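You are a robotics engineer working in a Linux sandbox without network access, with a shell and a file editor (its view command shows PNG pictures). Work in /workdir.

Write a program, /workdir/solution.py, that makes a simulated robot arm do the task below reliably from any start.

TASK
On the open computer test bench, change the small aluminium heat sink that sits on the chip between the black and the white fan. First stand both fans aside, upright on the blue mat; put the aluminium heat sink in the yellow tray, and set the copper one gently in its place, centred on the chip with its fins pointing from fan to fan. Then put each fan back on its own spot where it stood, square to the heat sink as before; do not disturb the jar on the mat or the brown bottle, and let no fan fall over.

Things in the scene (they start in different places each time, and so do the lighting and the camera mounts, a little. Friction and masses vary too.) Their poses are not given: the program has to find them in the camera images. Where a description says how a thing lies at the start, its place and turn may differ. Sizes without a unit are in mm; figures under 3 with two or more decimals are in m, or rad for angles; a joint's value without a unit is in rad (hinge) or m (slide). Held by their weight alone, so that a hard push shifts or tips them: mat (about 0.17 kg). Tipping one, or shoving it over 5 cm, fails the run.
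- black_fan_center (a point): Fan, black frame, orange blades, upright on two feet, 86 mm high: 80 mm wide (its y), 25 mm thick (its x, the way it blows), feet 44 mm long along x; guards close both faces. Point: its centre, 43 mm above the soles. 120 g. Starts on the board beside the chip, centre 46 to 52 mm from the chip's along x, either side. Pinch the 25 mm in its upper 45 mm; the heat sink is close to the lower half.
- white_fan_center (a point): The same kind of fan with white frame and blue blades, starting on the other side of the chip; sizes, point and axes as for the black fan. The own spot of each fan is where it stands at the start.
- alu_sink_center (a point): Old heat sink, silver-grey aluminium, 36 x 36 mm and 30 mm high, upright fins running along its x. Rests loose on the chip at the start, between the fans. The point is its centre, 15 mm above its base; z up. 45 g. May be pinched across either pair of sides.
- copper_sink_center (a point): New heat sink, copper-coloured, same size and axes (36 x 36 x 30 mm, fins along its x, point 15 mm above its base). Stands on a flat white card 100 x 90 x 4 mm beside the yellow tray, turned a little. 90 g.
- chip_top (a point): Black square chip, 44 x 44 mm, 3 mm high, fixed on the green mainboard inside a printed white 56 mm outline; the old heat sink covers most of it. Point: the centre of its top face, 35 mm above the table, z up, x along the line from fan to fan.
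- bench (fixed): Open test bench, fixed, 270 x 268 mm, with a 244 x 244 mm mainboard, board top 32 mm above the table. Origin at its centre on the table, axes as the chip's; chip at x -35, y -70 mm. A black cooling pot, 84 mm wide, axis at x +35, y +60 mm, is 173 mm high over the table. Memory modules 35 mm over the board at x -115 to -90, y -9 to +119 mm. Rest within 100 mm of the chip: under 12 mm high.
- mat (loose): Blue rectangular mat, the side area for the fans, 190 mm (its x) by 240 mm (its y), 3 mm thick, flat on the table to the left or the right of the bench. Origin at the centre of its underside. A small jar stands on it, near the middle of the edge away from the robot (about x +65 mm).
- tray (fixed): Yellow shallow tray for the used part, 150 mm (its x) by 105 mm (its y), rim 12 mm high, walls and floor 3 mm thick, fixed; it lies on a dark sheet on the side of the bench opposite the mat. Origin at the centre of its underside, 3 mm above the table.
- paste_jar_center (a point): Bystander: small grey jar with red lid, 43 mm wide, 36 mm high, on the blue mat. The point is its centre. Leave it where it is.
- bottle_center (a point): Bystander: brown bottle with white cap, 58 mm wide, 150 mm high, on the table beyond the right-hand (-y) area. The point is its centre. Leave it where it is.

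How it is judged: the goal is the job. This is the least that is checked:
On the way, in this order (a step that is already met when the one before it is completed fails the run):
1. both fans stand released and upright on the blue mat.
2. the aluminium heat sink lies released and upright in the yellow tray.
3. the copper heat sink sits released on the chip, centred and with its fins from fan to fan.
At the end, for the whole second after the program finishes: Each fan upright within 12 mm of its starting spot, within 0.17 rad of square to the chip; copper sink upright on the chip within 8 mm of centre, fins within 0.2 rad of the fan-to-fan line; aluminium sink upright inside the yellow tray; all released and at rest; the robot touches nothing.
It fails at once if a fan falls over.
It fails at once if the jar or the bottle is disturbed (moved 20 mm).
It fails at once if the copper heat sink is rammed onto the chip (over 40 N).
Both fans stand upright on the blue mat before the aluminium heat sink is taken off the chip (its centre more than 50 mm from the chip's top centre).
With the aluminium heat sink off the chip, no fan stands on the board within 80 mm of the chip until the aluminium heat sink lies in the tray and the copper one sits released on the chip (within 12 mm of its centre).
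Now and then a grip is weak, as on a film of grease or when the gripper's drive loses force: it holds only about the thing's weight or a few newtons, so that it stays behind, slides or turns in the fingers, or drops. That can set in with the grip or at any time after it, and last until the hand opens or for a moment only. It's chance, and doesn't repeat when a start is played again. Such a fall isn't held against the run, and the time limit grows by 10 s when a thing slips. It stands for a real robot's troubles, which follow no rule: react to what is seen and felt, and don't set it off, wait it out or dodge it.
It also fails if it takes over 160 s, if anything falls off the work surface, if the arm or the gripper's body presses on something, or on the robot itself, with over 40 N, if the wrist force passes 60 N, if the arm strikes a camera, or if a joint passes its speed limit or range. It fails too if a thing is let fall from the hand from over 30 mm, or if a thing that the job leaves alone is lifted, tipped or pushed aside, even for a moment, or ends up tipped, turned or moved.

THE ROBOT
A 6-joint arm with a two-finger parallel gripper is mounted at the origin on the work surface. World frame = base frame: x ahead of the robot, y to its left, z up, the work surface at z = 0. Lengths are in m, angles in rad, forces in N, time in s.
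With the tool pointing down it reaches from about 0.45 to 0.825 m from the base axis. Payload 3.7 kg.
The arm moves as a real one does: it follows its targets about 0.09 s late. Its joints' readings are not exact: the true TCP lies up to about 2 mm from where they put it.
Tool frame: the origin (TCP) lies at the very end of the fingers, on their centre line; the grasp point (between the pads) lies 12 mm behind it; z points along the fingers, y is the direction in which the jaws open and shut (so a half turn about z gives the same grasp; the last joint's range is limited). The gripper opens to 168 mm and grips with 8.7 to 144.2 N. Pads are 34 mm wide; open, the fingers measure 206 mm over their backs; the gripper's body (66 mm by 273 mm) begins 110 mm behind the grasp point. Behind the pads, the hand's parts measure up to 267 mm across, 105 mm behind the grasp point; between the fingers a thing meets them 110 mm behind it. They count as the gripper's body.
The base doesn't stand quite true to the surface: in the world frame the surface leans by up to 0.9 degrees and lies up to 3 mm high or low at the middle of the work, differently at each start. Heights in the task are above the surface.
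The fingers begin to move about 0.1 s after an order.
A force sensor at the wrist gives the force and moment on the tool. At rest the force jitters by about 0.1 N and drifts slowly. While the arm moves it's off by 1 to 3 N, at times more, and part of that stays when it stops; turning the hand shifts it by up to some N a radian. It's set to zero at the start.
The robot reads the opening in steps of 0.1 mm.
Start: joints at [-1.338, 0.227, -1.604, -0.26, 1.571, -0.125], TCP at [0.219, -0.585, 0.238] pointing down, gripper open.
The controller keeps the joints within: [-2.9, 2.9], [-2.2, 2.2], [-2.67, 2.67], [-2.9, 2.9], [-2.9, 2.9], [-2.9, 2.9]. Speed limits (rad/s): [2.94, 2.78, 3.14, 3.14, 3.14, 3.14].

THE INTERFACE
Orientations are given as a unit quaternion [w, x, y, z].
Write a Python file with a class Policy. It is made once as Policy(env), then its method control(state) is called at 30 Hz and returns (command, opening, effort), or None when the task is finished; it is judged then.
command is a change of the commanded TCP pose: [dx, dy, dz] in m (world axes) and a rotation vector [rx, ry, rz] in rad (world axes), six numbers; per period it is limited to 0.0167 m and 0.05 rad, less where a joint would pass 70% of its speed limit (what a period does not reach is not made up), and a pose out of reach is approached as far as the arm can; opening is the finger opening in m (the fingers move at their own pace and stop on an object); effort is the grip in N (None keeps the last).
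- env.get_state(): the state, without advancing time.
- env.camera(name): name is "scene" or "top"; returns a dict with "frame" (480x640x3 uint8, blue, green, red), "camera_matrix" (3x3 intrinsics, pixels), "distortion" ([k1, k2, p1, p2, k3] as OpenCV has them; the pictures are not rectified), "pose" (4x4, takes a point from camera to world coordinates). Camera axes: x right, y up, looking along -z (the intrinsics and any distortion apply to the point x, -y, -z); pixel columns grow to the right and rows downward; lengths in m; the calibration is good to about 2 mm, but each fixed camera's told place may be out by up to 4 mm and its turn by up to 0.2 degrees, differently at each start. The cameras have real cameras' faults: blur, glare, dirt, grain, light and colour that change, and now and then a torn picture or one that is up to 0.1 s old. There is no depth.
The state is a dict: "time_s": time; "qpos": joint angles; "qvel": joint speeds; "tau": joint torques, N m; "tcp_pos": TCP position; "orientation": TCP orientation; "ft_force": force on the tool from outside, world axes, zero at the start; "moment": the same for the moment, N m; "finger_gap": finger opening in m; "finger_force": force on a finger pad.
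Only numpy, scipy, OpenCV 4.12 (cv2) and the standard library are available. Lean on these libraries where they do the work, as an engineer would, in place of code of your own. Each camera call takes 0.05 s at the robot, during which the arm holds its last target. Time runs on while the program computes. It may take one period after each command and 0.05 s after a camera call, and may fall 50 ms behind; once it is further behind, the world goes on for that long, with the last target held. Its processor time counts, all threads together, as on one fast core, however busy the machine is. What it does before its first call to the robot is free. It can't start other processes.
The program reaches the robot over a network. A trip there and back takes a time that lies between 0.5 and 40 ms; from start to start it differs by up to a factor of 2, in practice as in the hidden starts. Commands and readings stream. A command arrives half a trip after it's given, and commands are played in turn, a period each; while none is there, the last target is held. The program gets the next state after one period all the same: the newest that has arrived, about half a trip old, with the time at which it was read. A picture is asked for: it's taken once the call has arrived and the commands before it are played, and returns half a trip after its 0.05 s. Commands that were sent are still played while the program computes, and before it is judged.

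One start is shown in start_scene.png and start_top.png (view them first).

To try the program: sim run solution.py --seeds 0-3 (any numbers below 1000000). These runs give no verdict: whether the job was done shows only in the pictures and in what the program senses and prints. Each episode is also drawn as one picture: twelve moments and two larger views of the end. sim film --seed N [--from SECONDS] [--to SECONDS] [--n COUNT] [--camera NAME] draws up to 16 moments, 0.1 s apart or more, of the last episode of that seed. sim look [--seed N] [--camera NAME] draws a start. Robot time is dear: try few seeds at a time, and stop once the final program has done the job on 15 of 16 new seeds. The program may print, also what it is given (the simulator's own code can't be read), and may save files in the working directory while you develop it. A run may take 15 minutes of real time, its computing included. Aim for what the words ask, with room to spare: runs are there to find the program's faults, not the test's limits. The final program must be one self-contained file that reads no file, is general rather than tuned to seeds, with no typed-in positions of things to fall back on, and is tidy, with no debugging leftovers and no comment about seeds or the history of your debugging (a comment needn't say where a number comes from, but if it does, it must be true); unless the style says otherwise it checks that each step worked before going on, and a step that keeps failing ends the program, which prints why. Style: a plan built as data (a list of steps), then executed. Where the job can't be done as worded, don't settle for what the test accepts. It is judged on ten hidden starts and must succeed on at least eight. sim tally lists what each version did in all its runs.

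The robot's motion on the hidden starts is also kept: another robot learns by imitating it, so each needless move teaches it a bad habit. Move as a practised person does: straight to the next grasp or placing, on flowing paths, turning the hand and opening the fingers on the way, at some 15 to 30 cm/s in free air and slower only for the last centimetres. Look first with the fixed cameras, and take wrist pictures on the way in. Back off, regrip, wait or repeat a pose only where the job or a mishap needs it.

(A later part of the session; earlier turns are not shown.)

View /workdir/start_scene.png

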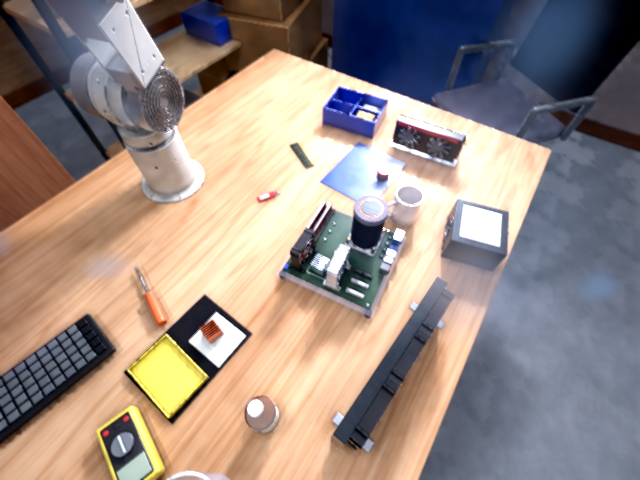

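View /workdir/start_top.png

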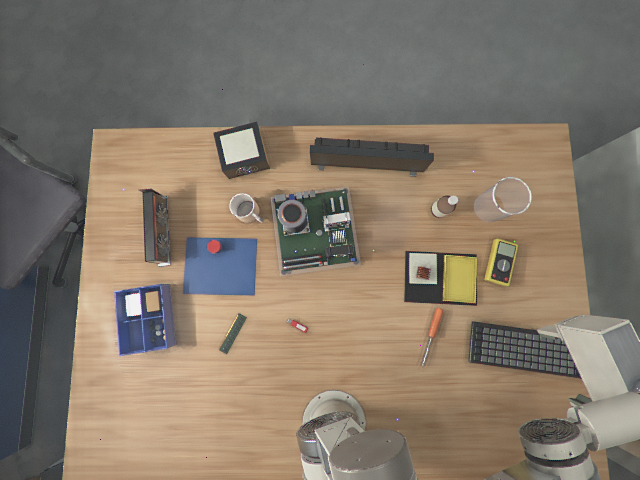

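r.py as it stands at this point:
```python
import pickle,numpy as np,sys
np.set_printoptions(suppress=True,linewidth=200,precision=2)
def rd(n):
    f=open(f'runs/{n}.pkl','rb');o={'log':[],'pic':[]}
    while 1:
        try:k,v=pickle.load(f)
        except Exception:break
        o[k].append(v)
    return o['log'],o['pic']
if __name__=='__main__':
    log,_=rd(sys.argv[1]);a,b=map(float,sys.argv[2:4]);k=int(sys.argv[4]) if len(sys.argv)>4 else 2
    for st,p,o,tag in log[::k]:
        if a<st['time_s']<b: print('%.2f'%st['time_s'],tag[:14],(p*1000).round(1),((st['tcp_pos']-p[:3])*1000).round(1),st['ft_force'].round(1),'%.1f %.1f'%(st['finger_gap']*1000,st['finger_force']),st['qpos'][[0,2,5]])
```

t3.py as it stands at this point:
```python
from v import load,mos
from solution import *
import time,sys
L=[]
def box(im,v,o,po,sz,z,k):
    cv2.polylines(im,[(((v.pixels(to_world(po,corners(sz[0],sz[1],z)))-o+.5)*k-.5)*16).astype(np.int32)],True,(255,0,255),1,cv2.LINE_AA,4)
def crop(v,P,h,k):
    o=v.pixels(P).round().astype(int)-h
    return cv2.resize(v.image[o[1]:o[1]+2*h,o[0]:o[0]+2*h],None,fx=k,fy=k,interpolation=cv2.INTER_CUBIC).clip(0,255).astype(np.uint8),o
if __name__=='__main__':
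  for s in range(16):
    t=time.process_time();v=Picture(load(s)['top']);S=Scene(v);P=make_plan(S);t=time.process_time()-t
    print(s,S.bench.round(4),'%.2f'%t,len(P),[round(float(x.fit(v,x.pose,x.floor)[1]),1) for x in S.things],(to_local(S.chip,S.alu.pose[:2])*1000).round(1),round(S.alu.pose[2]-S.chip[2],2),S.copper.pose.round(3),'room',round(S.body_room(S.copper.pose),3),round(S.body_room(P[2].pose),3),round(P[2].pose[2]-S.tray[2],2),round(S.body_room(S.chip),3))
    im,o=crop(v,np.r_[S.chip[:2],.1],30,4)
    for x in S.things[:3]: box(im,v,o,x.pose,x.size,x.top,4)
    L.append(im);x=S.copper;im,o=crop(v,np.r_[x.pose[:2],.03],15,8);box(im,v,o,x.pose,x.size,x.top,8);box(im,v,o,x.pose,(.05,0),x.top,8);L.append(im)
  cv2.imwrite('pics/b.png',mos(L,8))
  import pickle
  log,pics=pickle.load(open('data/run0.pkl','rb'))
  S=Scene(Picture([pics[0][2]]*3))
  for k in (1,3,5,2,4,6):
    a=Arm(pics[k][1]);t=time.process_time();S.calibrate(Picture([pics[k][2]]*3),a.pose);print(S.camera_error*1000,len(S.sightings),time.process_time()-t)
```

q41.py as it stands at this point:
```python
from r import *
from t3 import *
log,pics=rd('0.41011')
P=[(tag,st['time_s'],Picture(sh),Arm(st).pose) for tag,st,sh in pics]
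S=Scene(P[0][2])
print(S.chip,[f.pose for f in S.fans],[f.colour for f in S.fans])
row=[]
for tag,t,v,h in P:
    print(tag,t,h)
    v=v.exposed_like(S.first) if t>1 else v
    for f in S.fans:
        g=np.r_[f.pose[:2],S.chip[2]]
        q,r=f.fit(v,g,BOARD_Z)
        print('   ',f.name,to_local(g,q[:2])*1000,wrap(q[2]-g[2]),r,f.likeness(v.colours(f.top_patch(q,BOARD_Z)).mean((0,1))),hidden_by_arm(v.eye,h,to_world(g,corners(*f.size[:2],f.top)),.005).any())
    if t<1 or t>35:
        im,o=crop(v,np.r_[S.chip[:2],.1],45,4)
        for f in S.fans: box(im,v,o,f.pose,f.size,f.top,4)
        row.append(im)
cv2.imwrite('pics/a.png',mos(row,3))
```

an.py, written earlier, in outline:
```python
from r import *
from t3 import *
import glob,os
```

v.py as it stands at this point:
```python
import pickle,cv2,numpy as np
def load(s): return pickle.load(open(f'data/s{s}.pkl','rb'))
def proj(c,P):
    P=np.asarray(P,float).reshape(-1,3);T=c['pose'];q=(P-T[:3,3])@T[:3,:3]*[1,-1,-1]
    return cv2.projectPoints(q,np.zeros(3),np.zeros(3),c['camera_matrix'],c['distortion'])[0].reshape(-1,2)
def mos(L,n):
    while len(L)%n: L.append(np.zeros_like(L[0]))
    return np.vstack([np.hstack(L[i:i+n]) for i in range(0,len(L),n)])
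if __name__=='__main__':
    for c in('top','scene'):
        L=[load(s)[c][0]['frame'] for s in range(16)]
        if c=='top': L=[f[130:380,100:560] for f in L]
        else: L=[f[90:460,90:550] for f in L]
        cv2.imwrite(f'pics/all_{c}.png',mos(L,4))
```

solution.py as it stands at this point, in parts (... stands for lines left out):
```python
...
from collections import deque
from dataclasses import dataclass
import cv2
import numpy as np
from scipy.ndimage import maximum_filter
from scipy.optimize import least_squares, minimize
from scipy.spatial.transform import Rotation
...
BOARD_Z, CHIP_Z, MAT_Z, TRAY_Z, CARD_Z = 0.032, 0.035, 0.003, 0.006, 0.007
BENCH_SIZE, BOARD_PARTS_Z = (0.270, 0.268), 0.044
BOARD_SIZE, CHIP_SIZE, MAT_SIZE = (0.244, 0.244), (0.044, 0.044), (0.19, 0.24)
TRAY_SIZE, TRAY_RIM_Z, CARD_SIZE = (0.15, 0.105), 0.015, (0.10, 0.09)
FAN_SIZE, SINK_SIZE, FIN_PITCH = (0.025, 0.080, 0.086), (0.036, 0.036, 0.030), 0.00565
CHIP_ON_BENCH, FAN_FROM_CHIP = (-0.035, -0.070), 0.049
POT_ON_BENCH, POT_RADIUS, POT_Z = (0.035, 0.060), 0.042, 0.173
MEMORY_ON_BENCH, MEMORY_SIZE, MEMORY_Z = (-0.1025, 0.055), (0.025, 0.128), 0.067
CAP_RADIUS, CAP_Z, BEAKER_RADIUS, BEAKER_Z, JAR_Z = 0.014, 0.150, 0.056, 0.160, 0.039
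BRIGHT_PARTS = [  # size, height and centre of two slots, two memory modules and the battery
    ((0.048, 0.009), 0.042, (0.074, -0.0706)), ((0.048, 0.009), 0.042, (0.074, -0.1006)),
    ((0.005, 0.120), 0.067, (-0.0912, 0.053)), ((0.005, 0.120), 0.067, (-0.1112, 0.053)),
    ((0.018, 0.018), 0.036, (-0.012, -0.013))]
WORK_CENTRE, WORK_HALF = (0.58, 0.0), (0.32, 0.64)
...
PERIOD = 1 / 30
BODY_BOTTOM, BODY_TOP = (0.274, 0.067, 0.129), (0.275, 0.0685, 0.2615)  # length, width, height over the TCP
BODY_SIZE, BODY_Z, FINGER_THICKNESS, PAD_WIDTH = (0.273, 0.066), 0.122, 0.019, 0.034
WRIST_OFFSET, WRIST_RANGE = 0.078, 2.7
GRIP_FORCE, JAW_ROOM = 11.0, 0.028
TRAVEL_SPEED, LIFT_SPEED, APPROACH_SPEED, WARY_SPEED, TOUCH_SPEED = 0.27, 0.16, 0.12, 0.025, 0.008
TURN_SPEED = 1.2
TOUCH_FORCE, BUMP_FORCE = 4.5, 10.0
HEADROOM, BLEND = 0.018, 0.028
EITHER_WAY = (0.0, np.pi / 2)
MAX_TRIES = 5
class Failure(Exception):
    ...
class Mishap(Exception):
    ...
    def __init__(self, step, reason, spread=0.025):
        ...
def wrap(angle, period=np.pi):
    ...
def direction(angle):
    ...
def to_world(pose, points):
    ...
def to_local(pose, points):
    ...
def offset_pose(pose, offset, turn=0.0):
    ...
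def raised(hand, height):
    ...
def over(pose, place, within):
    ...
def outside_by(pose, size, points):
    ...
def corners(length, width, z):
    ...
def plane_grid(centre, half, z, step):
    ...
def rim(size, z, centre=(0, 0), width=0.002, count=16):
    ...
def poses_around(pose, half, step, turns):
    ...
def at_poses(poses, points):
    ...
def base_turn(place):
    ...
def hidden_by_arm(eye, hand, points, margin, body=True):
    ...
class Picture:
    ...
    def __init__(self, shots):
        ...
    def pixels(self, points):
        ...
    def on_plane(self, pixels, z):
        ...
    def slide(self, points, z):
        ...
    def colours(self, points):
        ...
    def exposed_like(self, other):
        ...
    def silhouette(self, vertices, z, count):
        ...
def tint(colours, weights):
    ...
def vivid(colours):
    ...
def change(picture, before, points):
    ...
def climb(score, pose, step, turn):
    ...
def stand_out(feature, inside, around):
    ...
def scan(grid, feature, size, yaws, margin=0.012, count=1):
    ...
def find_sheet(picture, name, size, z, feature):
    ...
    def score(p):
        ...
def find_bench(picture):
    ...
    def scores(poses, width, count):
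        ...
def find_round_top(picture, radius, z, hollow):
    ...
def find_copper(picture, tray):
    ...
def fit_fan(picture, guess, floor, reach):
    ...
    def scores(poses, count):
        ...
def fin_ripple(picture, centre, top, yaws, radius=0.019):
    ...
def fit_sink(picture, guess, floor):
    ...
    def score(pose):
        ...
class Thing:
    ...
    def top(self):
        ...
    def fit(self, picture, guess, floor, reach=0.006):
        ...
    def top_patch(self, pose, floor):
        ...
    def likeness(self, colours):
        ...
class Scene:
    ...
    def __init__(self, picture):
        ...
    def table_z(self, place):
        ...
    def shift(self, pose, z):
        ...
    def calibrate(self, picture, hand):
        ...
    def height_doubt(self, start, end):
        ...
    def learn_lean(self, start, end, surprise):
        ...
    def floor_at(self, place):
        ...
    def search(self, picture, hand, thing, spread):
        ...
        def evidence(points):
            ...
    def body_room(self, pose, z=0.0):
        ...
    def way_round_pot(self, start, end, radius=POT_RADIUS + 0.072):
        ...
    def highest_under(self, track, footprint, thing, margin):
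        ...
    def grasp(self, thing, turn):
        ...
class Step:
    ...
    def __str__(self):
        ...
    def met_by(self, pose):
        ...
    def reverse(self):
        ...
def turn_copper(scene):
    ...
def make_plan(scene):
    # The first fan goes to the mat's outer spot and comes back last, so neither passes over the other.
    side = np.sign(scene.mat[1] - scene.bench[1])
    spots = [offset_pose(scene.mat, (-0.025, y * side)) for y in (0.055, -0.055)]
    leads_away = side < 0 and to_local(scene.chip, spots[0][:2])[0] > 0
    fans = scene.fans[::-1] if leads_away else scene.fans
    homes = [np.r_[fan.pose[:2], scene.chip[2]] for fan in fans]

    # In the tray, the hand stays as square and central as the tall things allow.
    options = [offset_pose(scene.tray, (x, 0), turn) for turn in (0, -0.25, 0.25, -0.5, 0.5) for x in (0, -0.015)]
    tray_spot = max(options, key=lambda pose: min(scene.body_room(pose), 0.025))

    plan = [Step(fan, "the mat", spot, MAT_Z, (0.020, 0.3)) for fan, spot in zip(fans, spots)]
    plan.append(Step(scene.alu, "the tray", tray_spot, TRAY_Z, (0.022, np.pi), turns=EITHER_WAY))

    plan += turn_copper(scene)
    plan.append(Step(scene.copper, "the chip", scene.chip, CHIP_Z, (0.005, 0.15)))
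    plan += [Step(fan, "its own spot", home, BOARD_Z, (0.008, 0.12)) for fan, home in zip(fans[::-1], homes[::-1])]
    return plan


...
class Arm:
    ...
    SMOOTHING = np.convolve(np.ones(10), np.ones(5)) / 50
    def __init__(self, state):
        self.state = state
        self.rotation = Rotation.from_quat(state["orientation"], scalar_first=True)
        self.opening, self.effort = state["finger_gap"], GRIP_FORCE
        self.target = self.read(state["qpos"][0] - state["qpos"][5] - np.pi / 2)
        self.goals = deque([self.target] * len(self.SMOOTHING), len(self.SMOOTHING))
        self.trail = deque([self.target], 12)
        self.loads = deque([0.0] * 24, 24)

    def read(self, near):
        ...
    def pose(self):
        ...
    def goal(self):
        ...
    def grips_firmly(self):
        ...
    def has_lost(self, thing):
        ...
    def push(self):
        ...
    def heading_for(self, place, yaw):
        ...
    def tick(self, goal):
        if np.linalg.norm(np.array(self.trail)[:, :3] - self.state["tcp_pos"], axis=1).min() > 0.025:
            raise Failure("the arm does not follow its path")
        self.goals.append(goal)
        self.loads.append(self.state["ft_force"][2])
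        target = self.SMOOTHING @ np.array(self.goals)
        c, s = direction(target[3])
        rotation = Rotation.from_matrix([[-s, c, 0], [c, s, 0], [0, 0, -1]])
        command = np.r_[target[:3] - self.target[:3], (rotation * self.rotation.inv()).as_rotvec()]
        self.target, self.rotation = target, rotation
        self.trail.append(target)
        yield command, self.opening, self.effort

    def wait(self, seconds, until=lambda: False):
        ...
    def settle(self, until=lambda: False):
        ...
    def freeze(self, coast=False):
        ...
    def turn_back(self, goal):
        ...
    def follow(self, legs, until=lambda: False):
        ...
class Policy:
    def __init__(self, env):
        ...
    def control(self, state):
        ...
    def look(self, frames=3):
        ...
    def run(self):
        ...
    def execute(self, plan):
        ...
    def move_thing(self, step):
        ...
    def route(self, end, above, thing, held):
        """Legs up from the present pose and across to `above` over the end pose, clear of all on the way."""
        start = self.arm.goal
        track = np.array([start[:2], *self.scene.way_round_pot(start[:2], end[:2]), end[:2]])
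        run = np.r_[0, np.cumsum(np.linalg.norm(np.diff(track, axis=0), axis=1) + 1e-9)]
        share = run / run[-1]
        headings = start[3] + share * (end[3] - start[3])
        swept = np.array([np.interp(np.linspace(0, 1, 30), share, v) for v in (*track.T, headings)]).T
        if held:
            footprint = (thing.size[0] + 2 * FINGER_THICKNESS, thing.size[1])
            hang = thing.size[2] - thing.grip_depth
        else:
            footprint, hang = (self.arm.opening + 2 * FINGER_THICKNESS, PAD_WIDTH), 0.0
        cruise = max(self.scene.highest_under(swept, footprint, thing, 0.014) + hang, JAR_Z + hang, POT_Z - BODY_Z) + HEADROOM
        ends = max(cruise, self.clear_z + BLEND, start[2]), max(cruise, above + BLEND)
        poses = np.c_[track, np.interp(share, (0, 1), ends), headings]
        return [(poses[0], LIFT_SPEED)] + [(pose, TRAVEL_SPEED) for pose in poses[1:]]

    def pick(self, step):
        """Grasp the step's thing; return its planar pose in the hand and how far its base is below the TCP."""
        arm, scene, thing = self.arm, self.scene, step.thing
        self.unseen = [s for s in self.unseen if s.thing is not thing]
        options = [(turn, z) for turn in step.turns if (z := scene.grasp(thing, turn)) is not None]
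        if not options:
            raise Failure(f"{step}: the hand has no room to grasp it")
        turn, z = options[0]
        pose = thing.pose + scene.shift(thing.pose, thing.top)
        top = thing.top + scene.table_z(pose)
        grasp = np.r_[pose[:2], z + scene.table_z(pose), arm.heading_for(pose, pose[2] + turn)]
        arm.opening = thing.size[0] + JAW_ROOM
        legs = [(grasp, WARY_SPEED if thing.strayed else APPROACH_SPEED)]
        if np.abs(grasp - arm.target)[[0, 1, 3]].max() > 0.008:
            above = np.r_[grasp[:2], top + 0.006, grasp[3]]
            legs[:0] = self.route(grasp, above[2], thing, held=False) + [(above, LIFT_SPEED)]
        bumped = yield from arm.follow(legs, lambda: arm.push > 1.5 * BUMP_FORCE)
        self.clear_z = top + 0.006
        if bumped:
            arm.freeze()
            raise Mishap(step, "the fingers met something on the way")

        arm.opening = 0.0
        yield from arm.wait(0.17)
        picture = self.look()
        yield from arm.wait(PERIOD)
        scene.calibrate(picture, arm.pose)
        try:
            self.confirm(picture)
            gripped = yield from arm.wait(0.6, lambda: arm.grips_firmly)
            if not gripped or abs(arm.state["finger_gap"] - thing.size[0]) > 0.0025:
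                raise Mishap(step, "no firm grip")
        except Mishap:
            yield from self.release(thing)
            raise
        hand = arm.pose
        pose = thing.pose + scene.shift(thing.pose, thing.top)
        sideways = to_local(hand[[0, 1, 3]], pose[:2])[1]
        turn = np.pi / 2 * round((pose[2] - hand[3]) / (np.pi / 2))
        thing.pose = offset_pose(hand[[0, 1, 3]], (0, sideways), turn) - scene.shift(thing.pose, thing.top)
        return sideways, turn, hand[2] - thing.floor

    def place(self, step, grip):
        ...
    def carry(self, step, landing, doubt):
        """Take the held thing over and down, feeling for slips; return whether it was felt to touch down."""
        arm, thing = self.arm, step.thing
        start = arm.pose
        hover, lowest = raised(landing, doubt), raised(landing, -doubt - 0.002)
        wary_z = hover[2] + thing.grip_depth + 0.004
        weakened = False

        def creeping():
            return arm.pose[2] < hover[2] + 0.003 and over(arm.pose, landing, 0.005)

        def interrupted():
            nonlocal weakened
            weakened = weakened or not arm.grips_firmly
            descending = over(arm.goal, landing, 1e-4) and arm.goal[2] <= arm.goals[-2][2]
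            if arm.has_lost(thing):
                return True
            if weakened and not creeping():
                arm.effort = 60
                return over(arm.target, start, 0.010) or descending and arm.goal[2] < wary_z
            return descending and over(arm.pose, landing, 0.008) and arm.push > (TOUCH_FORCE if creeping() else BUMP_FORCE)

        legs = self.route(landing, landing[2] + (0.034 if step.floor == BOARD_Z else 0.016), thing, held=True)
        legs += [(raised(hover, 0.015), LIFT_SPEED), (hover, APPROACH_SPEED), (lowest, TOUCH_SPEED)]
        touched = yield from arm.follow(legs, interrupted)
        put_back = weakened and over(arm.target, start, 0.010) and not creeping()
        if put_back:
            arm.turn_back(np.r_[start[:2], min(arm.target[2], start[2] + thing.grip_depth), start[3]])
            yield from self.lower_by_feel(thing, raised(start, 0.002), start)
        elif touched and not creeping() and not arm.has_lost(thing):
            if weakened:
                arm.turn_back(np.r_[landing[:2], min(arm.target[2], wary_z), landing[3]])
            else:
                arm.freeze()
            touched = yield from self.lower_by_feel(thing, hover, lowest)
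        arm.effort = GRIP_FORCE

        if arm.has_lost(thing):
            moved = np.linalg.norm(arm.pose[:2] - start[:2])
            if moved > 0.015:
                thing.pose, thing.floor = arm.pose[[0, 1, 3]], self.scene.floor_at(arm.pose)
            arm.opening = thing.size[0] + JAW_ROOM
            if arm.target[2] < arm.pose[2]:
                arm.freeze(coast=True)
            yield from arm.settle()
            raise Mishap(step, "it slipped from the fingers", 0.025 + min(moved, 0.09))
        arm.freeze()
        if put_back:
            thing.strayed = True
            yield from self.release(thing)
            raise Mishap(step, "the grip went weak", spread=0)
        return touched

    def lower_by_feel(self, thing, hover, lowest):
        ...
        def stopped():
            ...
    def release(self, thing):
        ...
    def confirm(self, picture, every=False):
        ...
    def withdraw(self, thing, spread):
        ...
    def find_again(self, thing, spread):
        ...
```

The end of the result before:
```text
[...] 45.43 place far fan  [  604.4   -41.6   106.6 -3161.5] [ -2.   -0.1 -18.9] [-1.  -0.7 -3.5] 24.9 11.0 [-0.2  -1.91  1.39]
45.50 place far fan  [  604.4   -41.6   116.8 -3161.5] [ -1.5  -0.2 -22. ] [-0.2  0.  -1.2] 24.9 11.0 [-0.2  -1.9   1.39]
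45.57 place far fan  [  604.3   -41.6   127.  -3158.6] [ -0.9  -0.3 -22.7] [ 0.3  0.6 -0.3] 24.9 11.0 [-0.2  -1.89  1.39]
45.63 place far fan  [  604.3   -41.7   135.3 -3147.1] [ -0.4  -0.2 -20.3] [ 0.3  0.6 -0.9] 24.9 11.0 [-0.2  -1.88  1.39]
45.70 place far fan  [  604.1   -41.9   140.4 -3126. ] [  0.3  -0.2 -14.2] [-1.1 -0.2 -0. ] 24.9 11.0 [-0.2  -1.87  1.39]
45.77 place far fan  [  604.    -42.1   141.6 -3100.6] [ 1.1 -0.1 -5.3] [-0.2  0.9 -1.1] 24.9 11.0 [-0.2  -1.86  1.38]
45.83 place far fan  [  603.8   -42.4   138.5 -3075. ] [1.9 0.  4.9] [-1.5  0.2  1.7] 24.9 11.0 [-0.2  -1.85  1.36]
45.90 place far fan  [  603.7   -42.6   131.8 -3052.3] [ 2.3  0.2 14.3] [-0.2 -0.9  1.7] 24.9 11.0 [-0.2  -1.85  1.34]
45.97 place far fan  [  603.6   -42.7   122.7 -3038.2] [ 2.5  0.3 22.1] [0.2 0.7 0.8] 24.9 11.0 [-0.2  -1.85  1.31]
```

```bash
cd /workdir && cat > q41.py <<'E'
from r import *
from t3 import *
log,pics=rd('0.41011')
P=[(tag,st['time_s'],Picture(sh),Arm(st).pose) for tag,st,sh in pics]
S=Scene(P[0][2]);f=S.fans[1]
row=[];row2=[]
for tag,t,v,h in P:
    if t<1 or (t>35 and not 44<t<46):
        g=np.r_[f.pose[:2],S.chip[2]]
        v=v.exposed_like(S.first) if t>1 else v
        pts=to_world(g,plane_grid((0,0),(.035,.06),f.top,.0004))
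        c=v.colours(pts); im=((vivid(c)-30)*3.5).clip(0,255).astype(np.uint8)
        row.append(im.copy())
        q,r=f.fit(v,g,BOARD_Z)
        for po,col in ((g,(255,0,255)),(q,(0,255,255))):
            p=to_local(g,to_world(po,corners(*f.size[:2],0)))[:,:2]
            cv2.polylines(im,[((p+[.035,.06])/.0004)[:,::-1].round().astype(np.int32)],True,col,1)
        row2.append(im)
cv2.imwrite('pics/a.png',np.vstack([np.hstack(row),np.hstack(row2)]))
E
python3 q41.py
```

View /workdir/pics/a.png

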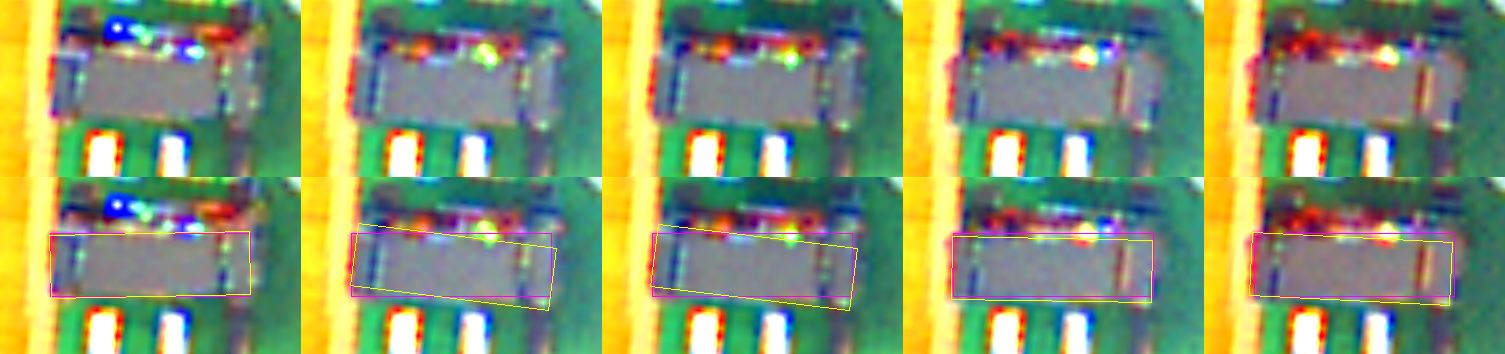

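```bash
cd /workdir && ls old drops data | head -60; cat > qf.py <<'E'
import pickle,glob,sys
from t3 import *
import solution as so
from an import events
np.set_printoptions(suppress=True,linewidth=200,precision=3)
def rd(n):
    f=open(n,'rb');o={'log':[],'pic':[]}
    while 1:
        try:k,v=pickle.load(f)
        except Exception:break
        o[k].append(v)
    return o['log'],o['pic']
cases=[]
for n in glob.glob('runs/*.pkl')+glob.glob('old/*.pkl'):
  try:
    log,pics=rd(n);P=[(st['time_s'],Picture(sh),Arm(st).pose) for _,st,sh in pics];S=Scene(P[0][1])
  except Exception as e: print(n,e);continue
  for t,v,h in P[1:]:
    v.exposed_like(S.first)
    if h[2]<.1:S.calibrate(v,h)
  ev=[e for e in events(log) if e[0]=='d']
  for i,(_,tag,t0,h0,t1,h1) in enumerate(ev):
    th=[x for x in S.things if x.name in tag][0];fl=S.floor_at(h1)
    if abs(h1[2]-fl-th.size[2]+th.grip_depth)>.012: continue
    side=to_local(h0[[0,1,3]],(th.pose+S.shift(th.pose,th.top))[:2])[1]
    turn=np.pi/2*round((th.pose[2]-h0[3])/(np.pi/2))
    th.floor=fl;p=offset_pose(h1[[0,1,3]],(0,side),turn);th.pose=p-S.shift(p,th.top)
    if 'fan' not in tag: continue
    nxt=min([e[2] for e in ev[i+1:] if th.name in e[1]]+[1e9])
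    for t,v,h in P:
        if t1<t<nxt-1 and not hidden_by_arm(v.eye,h,to_world(th.pose,corners(*th.size[:2],th.top)),.005).any():
            cases.append((n,th.colour.mean()<110,fl,v,th.pose.copy()))
pickle.dump(cases,open('data/fancases.pkl','wb'));print(len(cases))
E
python3 qf.py
```

```text
data:
fans.pkl
run.pkl
run0.pkl
s0.pkl
s1.pkl
s10.pkl
s11.pkl
s12.pkl
s13.pkl
s14.pkl
s15.pkl
s2.pkl
s3.pkl
s4.pkl
s5.pkl
s6.pkl
s7.pkl
s8.pkl
s9.pkl

drops:
0.41214.pkl
0.42535.pkl
0.43613.pkl
0.45523.pkl

old:
0.41857.pkl
0.42637.pkl
0.42696.pkl
0.42901.pkl
0.43033.pkl
0.43518.pkl
0.43597.pkl
0.44894.pkl
0.45887.pkl
0.46194.pkl
0.46486.pkl
169
```

```bash
cd /workdir && cat > qg.py <<'E'
import pickle,time
from solution import *
np.set_printoptions(suppress=True,linewidth=200,precision=3)
C=pickle.load(open('data/fancases.pkl','rb'))
def mk(agg,prior):
  def fit(picture, guess, floor, reach=.006):
    facing = 0.8 * np.clip(to_local(guess, picture.eye[:2])[1] / 0.05, -1, 1)
    weights = np.array([1, 1, 1 + facing, 1 - facing]) / 4
    def scores(poses, count):
        points = rim(FAN_SIZE, floor + FAN_SIZE[2], count=count)
        inner, outer = vivid(agg(picture.colours(at_poses(poses, points)),3)).transpose(2, 0, 1, 3)
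        uneven = np.linalg.norm(inner - (weights @ inner)[:, None], axis=-1) @ weights
        return np.sqrt(np.linalg.norm(inner - outer, axis=-1)) @ weights - 0.5 * np.sqrt(uneven)-prior*np.abs(np.reshape(poses,(-1,3))[:,2]-guess[2])
    poses = poses_around(guess, (0.006, reach), 0.002, (-0.06, 0, 0.06))
    pose = climb(lambda p: scores(p, 16)[0], poses[scores(poses, 12).argmax()], 0.001, 0.02)
    return pose, scores(pose, 16)[0] / 2.8
  return fit
for name,f in (('mean',mk(np.mean,0)),('median',mk(np.median,0)),('mean2',mk(np.mean,2)),('mean4',mk(np.mean,4))):
    t=time.process_time()
    R=np.array([np.r_[blk,fl>.02,to_local(g,(q:=f(v,g,fl))[0][:2])*1000,q[0][2]-g[2],q[1]] for n,blk,fl,v,g in C])
    print(name,(time.process_time()-t)/len(C))
    for b in (0,1):
      for o in (0,1):
        r=R[(R[:,0]==b)&(R[:,1]==o)];print('  black',b,'board',o,len(r),'rms',np.sqrt((r[:,2:5]**2).mean(0)),'max',np.abs(r[:,2:5]).max(0),'rating',r[:,5].min(),np.sort(np.abs(r[:,4]))[-5:])
E
python3 qg.py
```

```text
mean 0.008318258923076922
  black 0 board 0 56 rms [0.934 2.303 0.009] max [1.752 5.286 0.016] rating 2.5615904890159173 [0.015 0.015 0.015 0.015 0.016]
  black 0 board 1 28 rms [1.11  0.745 0.014] max [2.328 2.004 0.028] rating 2.6218076413935956 [0.02  0.022 0.022 0.022 0.028]
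  black 1 board 0 54 rms [1.181 4.338 0.021] max [2.454 8.335 0.089] rating 1.6284132380219463 [0.034 0.037 0.039 0.048 0.089]
  black 1 board 1 31 rms [1.774 1.141 0.035] max [2.812 2.339 0.111] rating 1.0950779066268146 [0.039 0.056 0.072 0.076 0.111]
median 0.009562686958579881
  black 0 board 0 56 rms [0.997 2.302 0.031] max [2.207 5.038 0.102] rating 2.582832618889929 [0.059 0.061 0.062 0.095 0.102]
  black 0 board 1 28 rms [1.035 0.648 0.036] max [2.15  1.775 0.084] rating 2.675833949775126 [0.056 0.062 0.071 0.077 0.084]
  black 1 board 0 54 rms [1.405 4.704 0.042] max [2.569 9.063 0.101] rating 1.71002973959444 [0.076 0.08  0.082 0.085 0.101]
  black 1 board 1 31 rms [1.682 1.198 0.042] max [3.717 2.395 0.092] rating 1.1546767364980086 [0.062 0.063 0.068 0.08  0.092]
mean2 0.008552923473372784
  black 0 board 0 56 rms [0.935 2.305 0.006] max [1.828 5.241 0.015] rating 2.5558334990748013 [0.012 0.013 0.014 0.015 0.015]
  black 0 board 1 28 rms [1.103 0.728 0.009] max [2.28  1.797 0.018] rating 2.6037524072350924 [0.014 0.015 0.016 0.017 0.018]
  black 1 board 0 54 rms [1.141 4.328 0.012] max [1.884 8.33  0.038] rating 1.6288123648282844 [0.02  0.024 0.031 0.035 0.038]
  black 1 board 1 31 rms [1.831 1.083 0.014] max [2.927 2.384 0.039] rating 1.0949382033322468 [0.026 0.028 0.031 0.031 0.039]
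mean4 0.007827857349112425
  black 0 board 0 56 rms [0.928 2.297 0.004] max [1.79  5.278 0.015] rating 2.553908774304093 [0.009 0.011 0.012 0.012 0.015]
  black 0 board 1 28 rms [1.122 0.715 0.007] max [2.305 1.795 0.019] rating 2.5919871891860247 [0.007 0.013 0.013 0.016 0.019]
  black 1 board 0 54 rms [1.133 4.329 0.005] max [1.968 8.367 0.012] rating 1.628959969019958 [0.009 0.01  0.011 0.011 0.012]
  black 1 board 1 31 rms [1.843 1.111 0.007] max [3.018 2.296 0.019] rating 1.0957316685721743 [0.013 0.016 0.016 0.017 0.019]
```

```bash
cd /workdir && cat >> qg.py <<'E'
print()
for pr in (0,1.5,2):
  f=mk(np.mean,pr)
  for d in (-.25,-.17,.17,.25):
    R=np.array([[blk,f(v,g+[0,0,d],fl)[0][2]-g[2]-d] for n,blk,fl,v,g in C if fl>.02])
    print(pr,d,[np.mean(np.abs(R[R[:,0]==b,1])>.12).round(2) for b in (0,1)])
E
python3 qg.py | tail -13
```

```text

0 -0.25 [np.float64(0.86), np.float64(0.42)]
0 -0.17 [np.float64(1.0), np.float64(0.65)]
0 0.17 [np.float64(0.96), np.float64(0.58)]
0 0.25 [np.float64(0.93), np.float64(0.32)]
1.5 -0.25 [np.float64(0.86), np.float64(0.23)]
1.5 -0.17 [np.float64(0.96), np.float64(0.58)]
1.5 0.17 [np.float64(0.96), np.float64(0.48)]
1.5 0.25 [np.float64(0.89), np.float64(0.29)]
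2 -0.25 [np.float64(0.86), np.float64(0.19)]
2 -0.17 [np.float64(0.96), np.float64(0.58)]
2 0.17 [np.float64(0.96), np.float64(0.42)]
2 0.25 [np.float64(0.89), np.float64(0.29)]
```

```bash
cd /workdir && sed -i 's/(-0.06, 0, 0.06))/np.arange(-3,4)*0.07)/; s/for name,f in .*/for name,f in [("p%s"%p,mk(np.mean,p)) for p in (1,1.5,2)]:/; s/for pr in (0,1.5,2)/for pr in (1,1.5,2)/' qg.py && python3 qg.py
```

```text
p1 0.009861666147928994
  black 0 board 0 56 rms [0.939 2.309 0.007] max [1.781 5.208 0.016] rating 2.557721533887031 [0.015 0.015 0.015 0.015 0.016]
  black 0 board 1 28 rms [1.117 0.729 0.011] max [2.29  1.855 0.021] rating 2.61299588823166 [0.018 0.018 0.019 0.02  0.021]
  black 1 board 0 54 rms [1.179 4.313 0.017] max [2.314 8.323 0.077] rating 1.6261453057337378 [0.028 0.038 0.039 0.039 0.077]
  black 1 board 1 31 rms [2.068 1.124 0.047] max [4.482 2.29  0.155] rating 1.0955809211732692 [0.048 0.062 0.112 0.143 0.155]
p1.5 0.01019683010059172
  black 0 board 0 56 rms [0.942 2.307 0.007] max [1.811 5.239 0.017] rating 2.558584862384719 [0.013 0.015 0.015 0.016 0.017]
  black 0 board 1 28 rms [1.108 0.728 0.011] max [2.28  1.84  0.024] rating 2.610337024992147 [0.015 0.015 0.021 0.021 0.024]
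  black 1 board 0 54 rms [1.164 4.322 0.014] max [2.224 8.3   0.069] rating 1.6290204225884253 [0.025 0.027 0.027 0.029 0.069]
  black 1 board 1 31 rms [2.079 1.146 0.046] max [4.597 2.267 0.15 ] rating 1.0941035720361907 [0.044 0.062 0.118 0.135 0.15 ]
p2 0.010470744136094676
  black 0 board 0 56 rms [0.935 2.305 0.006] max [1.828 5.241 0.015] rating 2.5558334990748013 [0.012 0.013 0.014 0.015 0.015]
  black 0 board 1 28 rms [1.103 0.728 0.009] max [2.28  1.797 0.018] rating 2.6037524072350924 [0.014 0.015 0.016 0.017 0.018]
  black 1 board 0 54 rms [1.138 4.328 0.01 ] max [1.884 8.33  0.031] rating 1.6288123648282844 [0.018 0.024 0.027 0.028 0.031]
  black 1 board 1 31 rms [2.104 1.14  0.038] max [4.559 2.384 0.143] rating 1.0949382033322468 [0.031 0.033 0.039 0.13  0.143]

1 -0.25 [np.float64(1.0), np.float64(0.9)]
1 -0.17 [np.float64(1.0), np.float64(0.84)]
1 0.17 [np.float64(1.0), np.float64(0.9)]
1 0.25 [np.float64(1.0), np.float64(0.77)]
1.5 -0.25 [np.float64(1.0), np.float64(0.87)]
1.5 -0.17 [np.float64(1.0), np.float64(0.84)]
1.5 0.17 [np.float64(1.0), np.float64(0.81)]
1.5 0.25 [np.float64(1.0), np.float64(0.77)]
2 -0.25 [np.float64(1.0), np.float64(0.77)]
2 -0.17 [np.float64(1.0), np.float64(0.81)]
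2 0.17 [np.float64(1.0), np.float64(0.77)]
2 0.25 [np.float64(1.0), np.float64(0.74)]
```

```bash
cd /workdir && sed -i 's/(1,1.5,2)/(2.5,3)/g' qg.py && python3 qg.py
```

```text
p2.5 0.010219543390532545
  black 0 board 0 56 rms [0.919 2.308 0.005] max [1.852 5.258 0.015] rating 2.5550925959837856 [0.011 0.012 0.013 0.015 0.015]
  black 0 board 1 28 rms [1.117 0.73  0.01 ] max [2.32  1.868 0.02 ] rating 2.602593288957533 [0.015 0.015 0.017 0.019 0.02 ]
  black 1 board 0 54 rms [1.157 4.32  0.009] max [1.978 8.442 0.032] rating 1.6286043070681433 [0.014 0.014 0.017 0.023 0.032]
  black 1 board 1 31 rms [1.957 1.118 0.027] max [4.56  2.224 0.13 ] rating 1.0946089137282138 [0.026 0.027 0.028 0.03  0.13 ]
p3 0.010337465893491124
  black 0 board 0 56 rms [0.923 2.302 0.005] max [1.853 5.189 0.016] rating 2.5524304659684427 [0.011 0.012 0.012 0.015 0.016]
  black 0 board 1 28 rms [1.108 0.724 0.008] max [2.319 1.792 0.019] rating 2.598215021563135 [0.011 0.015 0.017 0.017 0.019]
  black 1 board 0 54 rms [1.155 4.308 0.008] max [2.216 8.314 0.029] rating 1.6283962493080022 [0.013 0.014 0.015 0.019 0.029]
  black 1 board 1 31 rms [1.983 1.127 0.026] max [4.655 2.271 0.132] rating 1.095811673040883 [0.021 0.021 0.021 0.025 0.132]

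2.5 -0.25 [np.float64(1.0), np.float64(0.68)]
2.5 -0.17 [np.float64(1.0), np.float64(0.77)]
2.5 0.17 [np.float64(1.0), np.float64(0.77)]
2.5 0.25 [np.float64(1.0), np.float64(0.68)]
3 -0.25 [np.float64(1.0), np.float64(0.65)]
3 -0.17 [np.float64(1.0), np.float64(0.74)]
3 0.17 [np.float64(1.0), np.float64(0.68)]
3 0.25 [np.float64(1.0), np.float64(0.65)]
```

```bash
cd /workdir && cp solution.py v12.py && python3 - <<'E'
s=open('solution.py').read()
def rep(a,b):
    global s
    assert s.count(a)==1,a
    s=s.replace(a,b)
rep("""        return np.sqrt(np.linalg.norm(inner - outer, axis=-1)) @ weights - 0.5 * np.sqrt(uneven)
    poses = poses_around(guess, (0.006, reach), 0.002, (-0.06, 0, 0.06))
""","""        skew = np.abs(poses[..., 2] - guess[2])   # costs a little, so that a glint does not turn the fit
        return np.sqrt(np.linalg.norm(inner - outer, axis=-1)) @ weights - 0.5 * np.sqrt(uneven) - 2.5 * skew
    poses = poses_around(guess, (0.006, reach), 0.002, 0.07 * np.arange(-3, 4))
""")
rep("(0.008, 0.12))","(0.008, 0.14))")
rep("""        cruise = max(self.scene.highest_under(swept, footprint, thing, 0.014) + hang, JAR_Z + hang, POT_Z - BODY_Z) + HEADROOM
""","""        highest = max(self.scene.highest_under(swept, footprint, thing, 0.014), JAR_Z)
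        cruise = max(highest + hang, POT_Z - BODY_Z) + HEADROOM
""")
rep("""                arm.effort = 60
""","")
rep("""            return descending and over(arm.pose, landing, 0.008) and arm.push > (TOUCH_FORCE if creeping() else BUMP_FORCE)
""","""            limit = TOUCH_FORCE if creeping() else BUMP_FORCE
            return descending and over(arm.pose, landing, 0.008) and arm.push > limit
""")
rep("""        arm.effort = GRIP_FORCE

""","\n")
rep("""self.opening, self.effort = state["finger_gap"], GRIP_FORCE""","""self.opening = state["finger_gap"]""")
rep("self.opening, self.effort\n","self.opening, GRIP_FORCE\n")
rep('''"""Grasp the step's thing; return its planar pose in the hand and how far its base is below the TCP."""''',
'''"""Grasp the step's thing; return its sideways offset and turn in the hand, and its base's depth."""''')
rep("""    # The first fan goes to the mat's outer spot and comes back last, so neither passes over the other.
    side = np.sign(scene.mat[1] - scene.bench[1])
    spots = [offset_pose(scene.mat, (-0.025, y * side)) for y in (0.055, -0.055)]
    leads_away""","""    # The first fan goes to the mat's outer spot and comes back last, so neither passes over the other.
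    # The near fan is first, unless the way to the mat leads away from the robot, over the far fan.
    side = np.sign(scene.mat[1] - scene.bench[1])
    spots = [offset_pose(scene.mat, (-0.025, y * side)) for y in (0.055, -0.055)]
    leads_away""")
rep("""turns=EITHER_WAY))

    plan += turn_copper""","""turns=EITHER_WAY))
    plan += turn_copper""")
open('solution.py','w').write(s)
E
awk 'length>120{print FILENAME": "FNR}' solution.py; grep -n effort solution.py; python3 -m pyflakes solution.py 2>&1 | head; python3 t3.py | head -16
for c in $(grep -oE '^[A-Z_, ]+ =' solution.py | tr -d '=,'); do n=$(grep -cw $c solution.py); [ $n -lt 2 ] && echo unused $c; done; python3 - <<'E'
import pickle,numpy as np,solution as a,v12 as b
from v import load
for s in range(16):
    A=a.Scene(a.Picture(load(s)['top']));B=b.Scene(b.Picture(load(s)['top']))
    print(s,[((x.pose-y.pose)*[1000,1000,1]).round(2).tolist() for x,y in zip(A.fans,B.fans)])
E
```

```text
0 [ 0.6309 -0.0393 -0.1391] 0.34 6 [3.6, 1.9, 26.0, 6.8] [2.9 1.4] -0.09 [ 0.423  0.32  -0.211] room 0.232 0.163 0.0 0.055
1 [ 0.6121 -0.0678 -0.0181] 0.62 6 [3.5, 2.1, 2.5, 7.3] [3.6 1.5] -0.05 [ 0.443 -0.293  0.509] room 0.108 0.102 0.0 0.055
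2 [ 0.5866  0.0209 -0.1136] 0.62 6 [3.5, 1.7, 45.0, 27.6] [-1.3  0.8] -0.08 [ 0.494 -0.273 -0.171] room 0.045 0.059 0.0 0.055
3 [0.5819 0.0837 0.0339] 0.62 6 [1.4, 3.2, 31.0, 12.5] [0.8 5. ] -0.02 [ 0.551  0.443 -0.131] room 0.212 0.079 0.0 0.055
4 [ 0.5362  0.0022 -0.1223] 0.63 7 [1.8, 3.8, 43.1, 22.7] [2.3 0.2] -0.05 [ 0.568 -0.26   0.289] room -0.0 0.078 0.0 0.055
5 [0.5328 0.0895 0.0702] 0.61 6 [4.3, 1.4, 10.6, 5.3] [ 1.8 -1.5] 0.04 [0.526 0.424 0.009] room 0.197 0.07 0.0 0.055
6 [ 0.6471  0.0533 -0.0269] 0.64 6 [3.7, 2.0, 9.1, 7.0] [ 1.2 -2.7] 0.04 [ 0.459 -0.292  1.029] room 0.201 0.148 0.0 0.055
7 [ 0.5881 -0.0864 -0.1076] 0.67 6 [2.2, 3.5, 32.1, 15.2] [ 3.7 -3.1] 0.06 [ 0.518 -0.407 -0.151] room 0.033 0.034 0.5 0.055
8 [ 0.5833  0.0055 -0.0798] 0.61 6 [2.1, 3.3, 31.0, 7.7] [0.1 2. ] -0.07 [0.519 0.385 0.069] room 0.254 0.131 0.0 0.055
9 [ 0.6316 -0.0109  0.0888] 0.64 6 [4.0, 2.1, 24.4, 10.2] [-2.2 -1.8] -0.08 [0.558 0.375 0.129] room 0.259 0.138 0.0 0.055
10 [ 0.645   0.0316 -0.1036] 0.61 6 [2.0, 3.8, 32.2, 6.6] [-0.4  1.2] -0.05 [0.395 0.413 0.689] room 0.361 0.189 0.0 0.055
11 [ 0.5623  0.02   -0.1319] 0.62 6 [2.1, 3.8, 30.5, 23.1] [2.8 0.3] -0.04 [ 0.519 -0.347 -0.291] room 0.031 0.053 0.0 0.055
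12 [ 0.6579  0.0668 -0.0905] 0.62 6 [4.0, 1.6, 14.0, 8.2] [3.3 2.7] -0.0 [ 0.561  0.416 -0.271] room 0.183 0.094 0.0 0.055
13 [ 0.5185 -0.0433 -0.0683] 0.63 6 [3.3, 1.6, 6.5, 8.6] [3.1 0.7] 0.06 [ 0.497 -0.262  0.089] room 0.05 0.053 0.0 0.055
14 [0.6397 0.014  0.1176] 0.61 6 [1.8, 4.0, 14.2, 11.1] [ 0.4 -0.4] -0.11 [0.5   0.244 1.429] room 0.115 0.22 0.0 0.055
15 [ 0.54    0.0049 -0.1286] 0.62 6 [1.9, 3.7, 11.3, 7.0] [0.  1.8] 0.04 [ 0.471  0.426 -0.011] room 0.29 0.148 0.0 0.055
0 [[0.06, 0.04, 0.0], [-0.05, 0.01, -0.0]]
1 [[0.06, 0.01, 0.01], [-2.18, -0.07, 0.05]]
2 [[0.03, -0.05, 0.01], [0.2, 0.0, 0.0]]
3 [[0.76, -0.32, 0.04], [-0.08, 0.11, 0.0]]
4 [[0.32, -0.02, 0.02], [0.11, 0.11, -0.01]]
5 [[0.07, -0.08, 0.01], [0.14, 0.13, 0.01]]
6 [[0.11, 0.01, 0.0], [0.0, 0.05, -0.0]]
7 [[-0.03, 0.01, -0.0], [-0.1, -0.06, -0.01]]
8 [[0.09, 0.02, 0.01], [0.08, 0.06, -0.0]]
9 [[0.14, -0.01, -0.01], [0.04, 0.06, -0.01]]
10 [[0.1, 0.02, 0.01], [-0.03, 0.1, -0.0]]
11 [[-0.09, 0.01, -0.01], [0.02, 0.01, 0.0]]
12 [[-0.06, 0.25, 0.0], [-0.03, -0.05, 0.02]]
13 [[0.04, -0.1, 0.0], [-0.0, -0.12, -0.0]]
14 [[0.15, -0.18, 0.02], [0.01, -0.03, -0.0]]
15 [[0.21, 0.08, 0.0], [0.03, 0.12, -0.0]]
```

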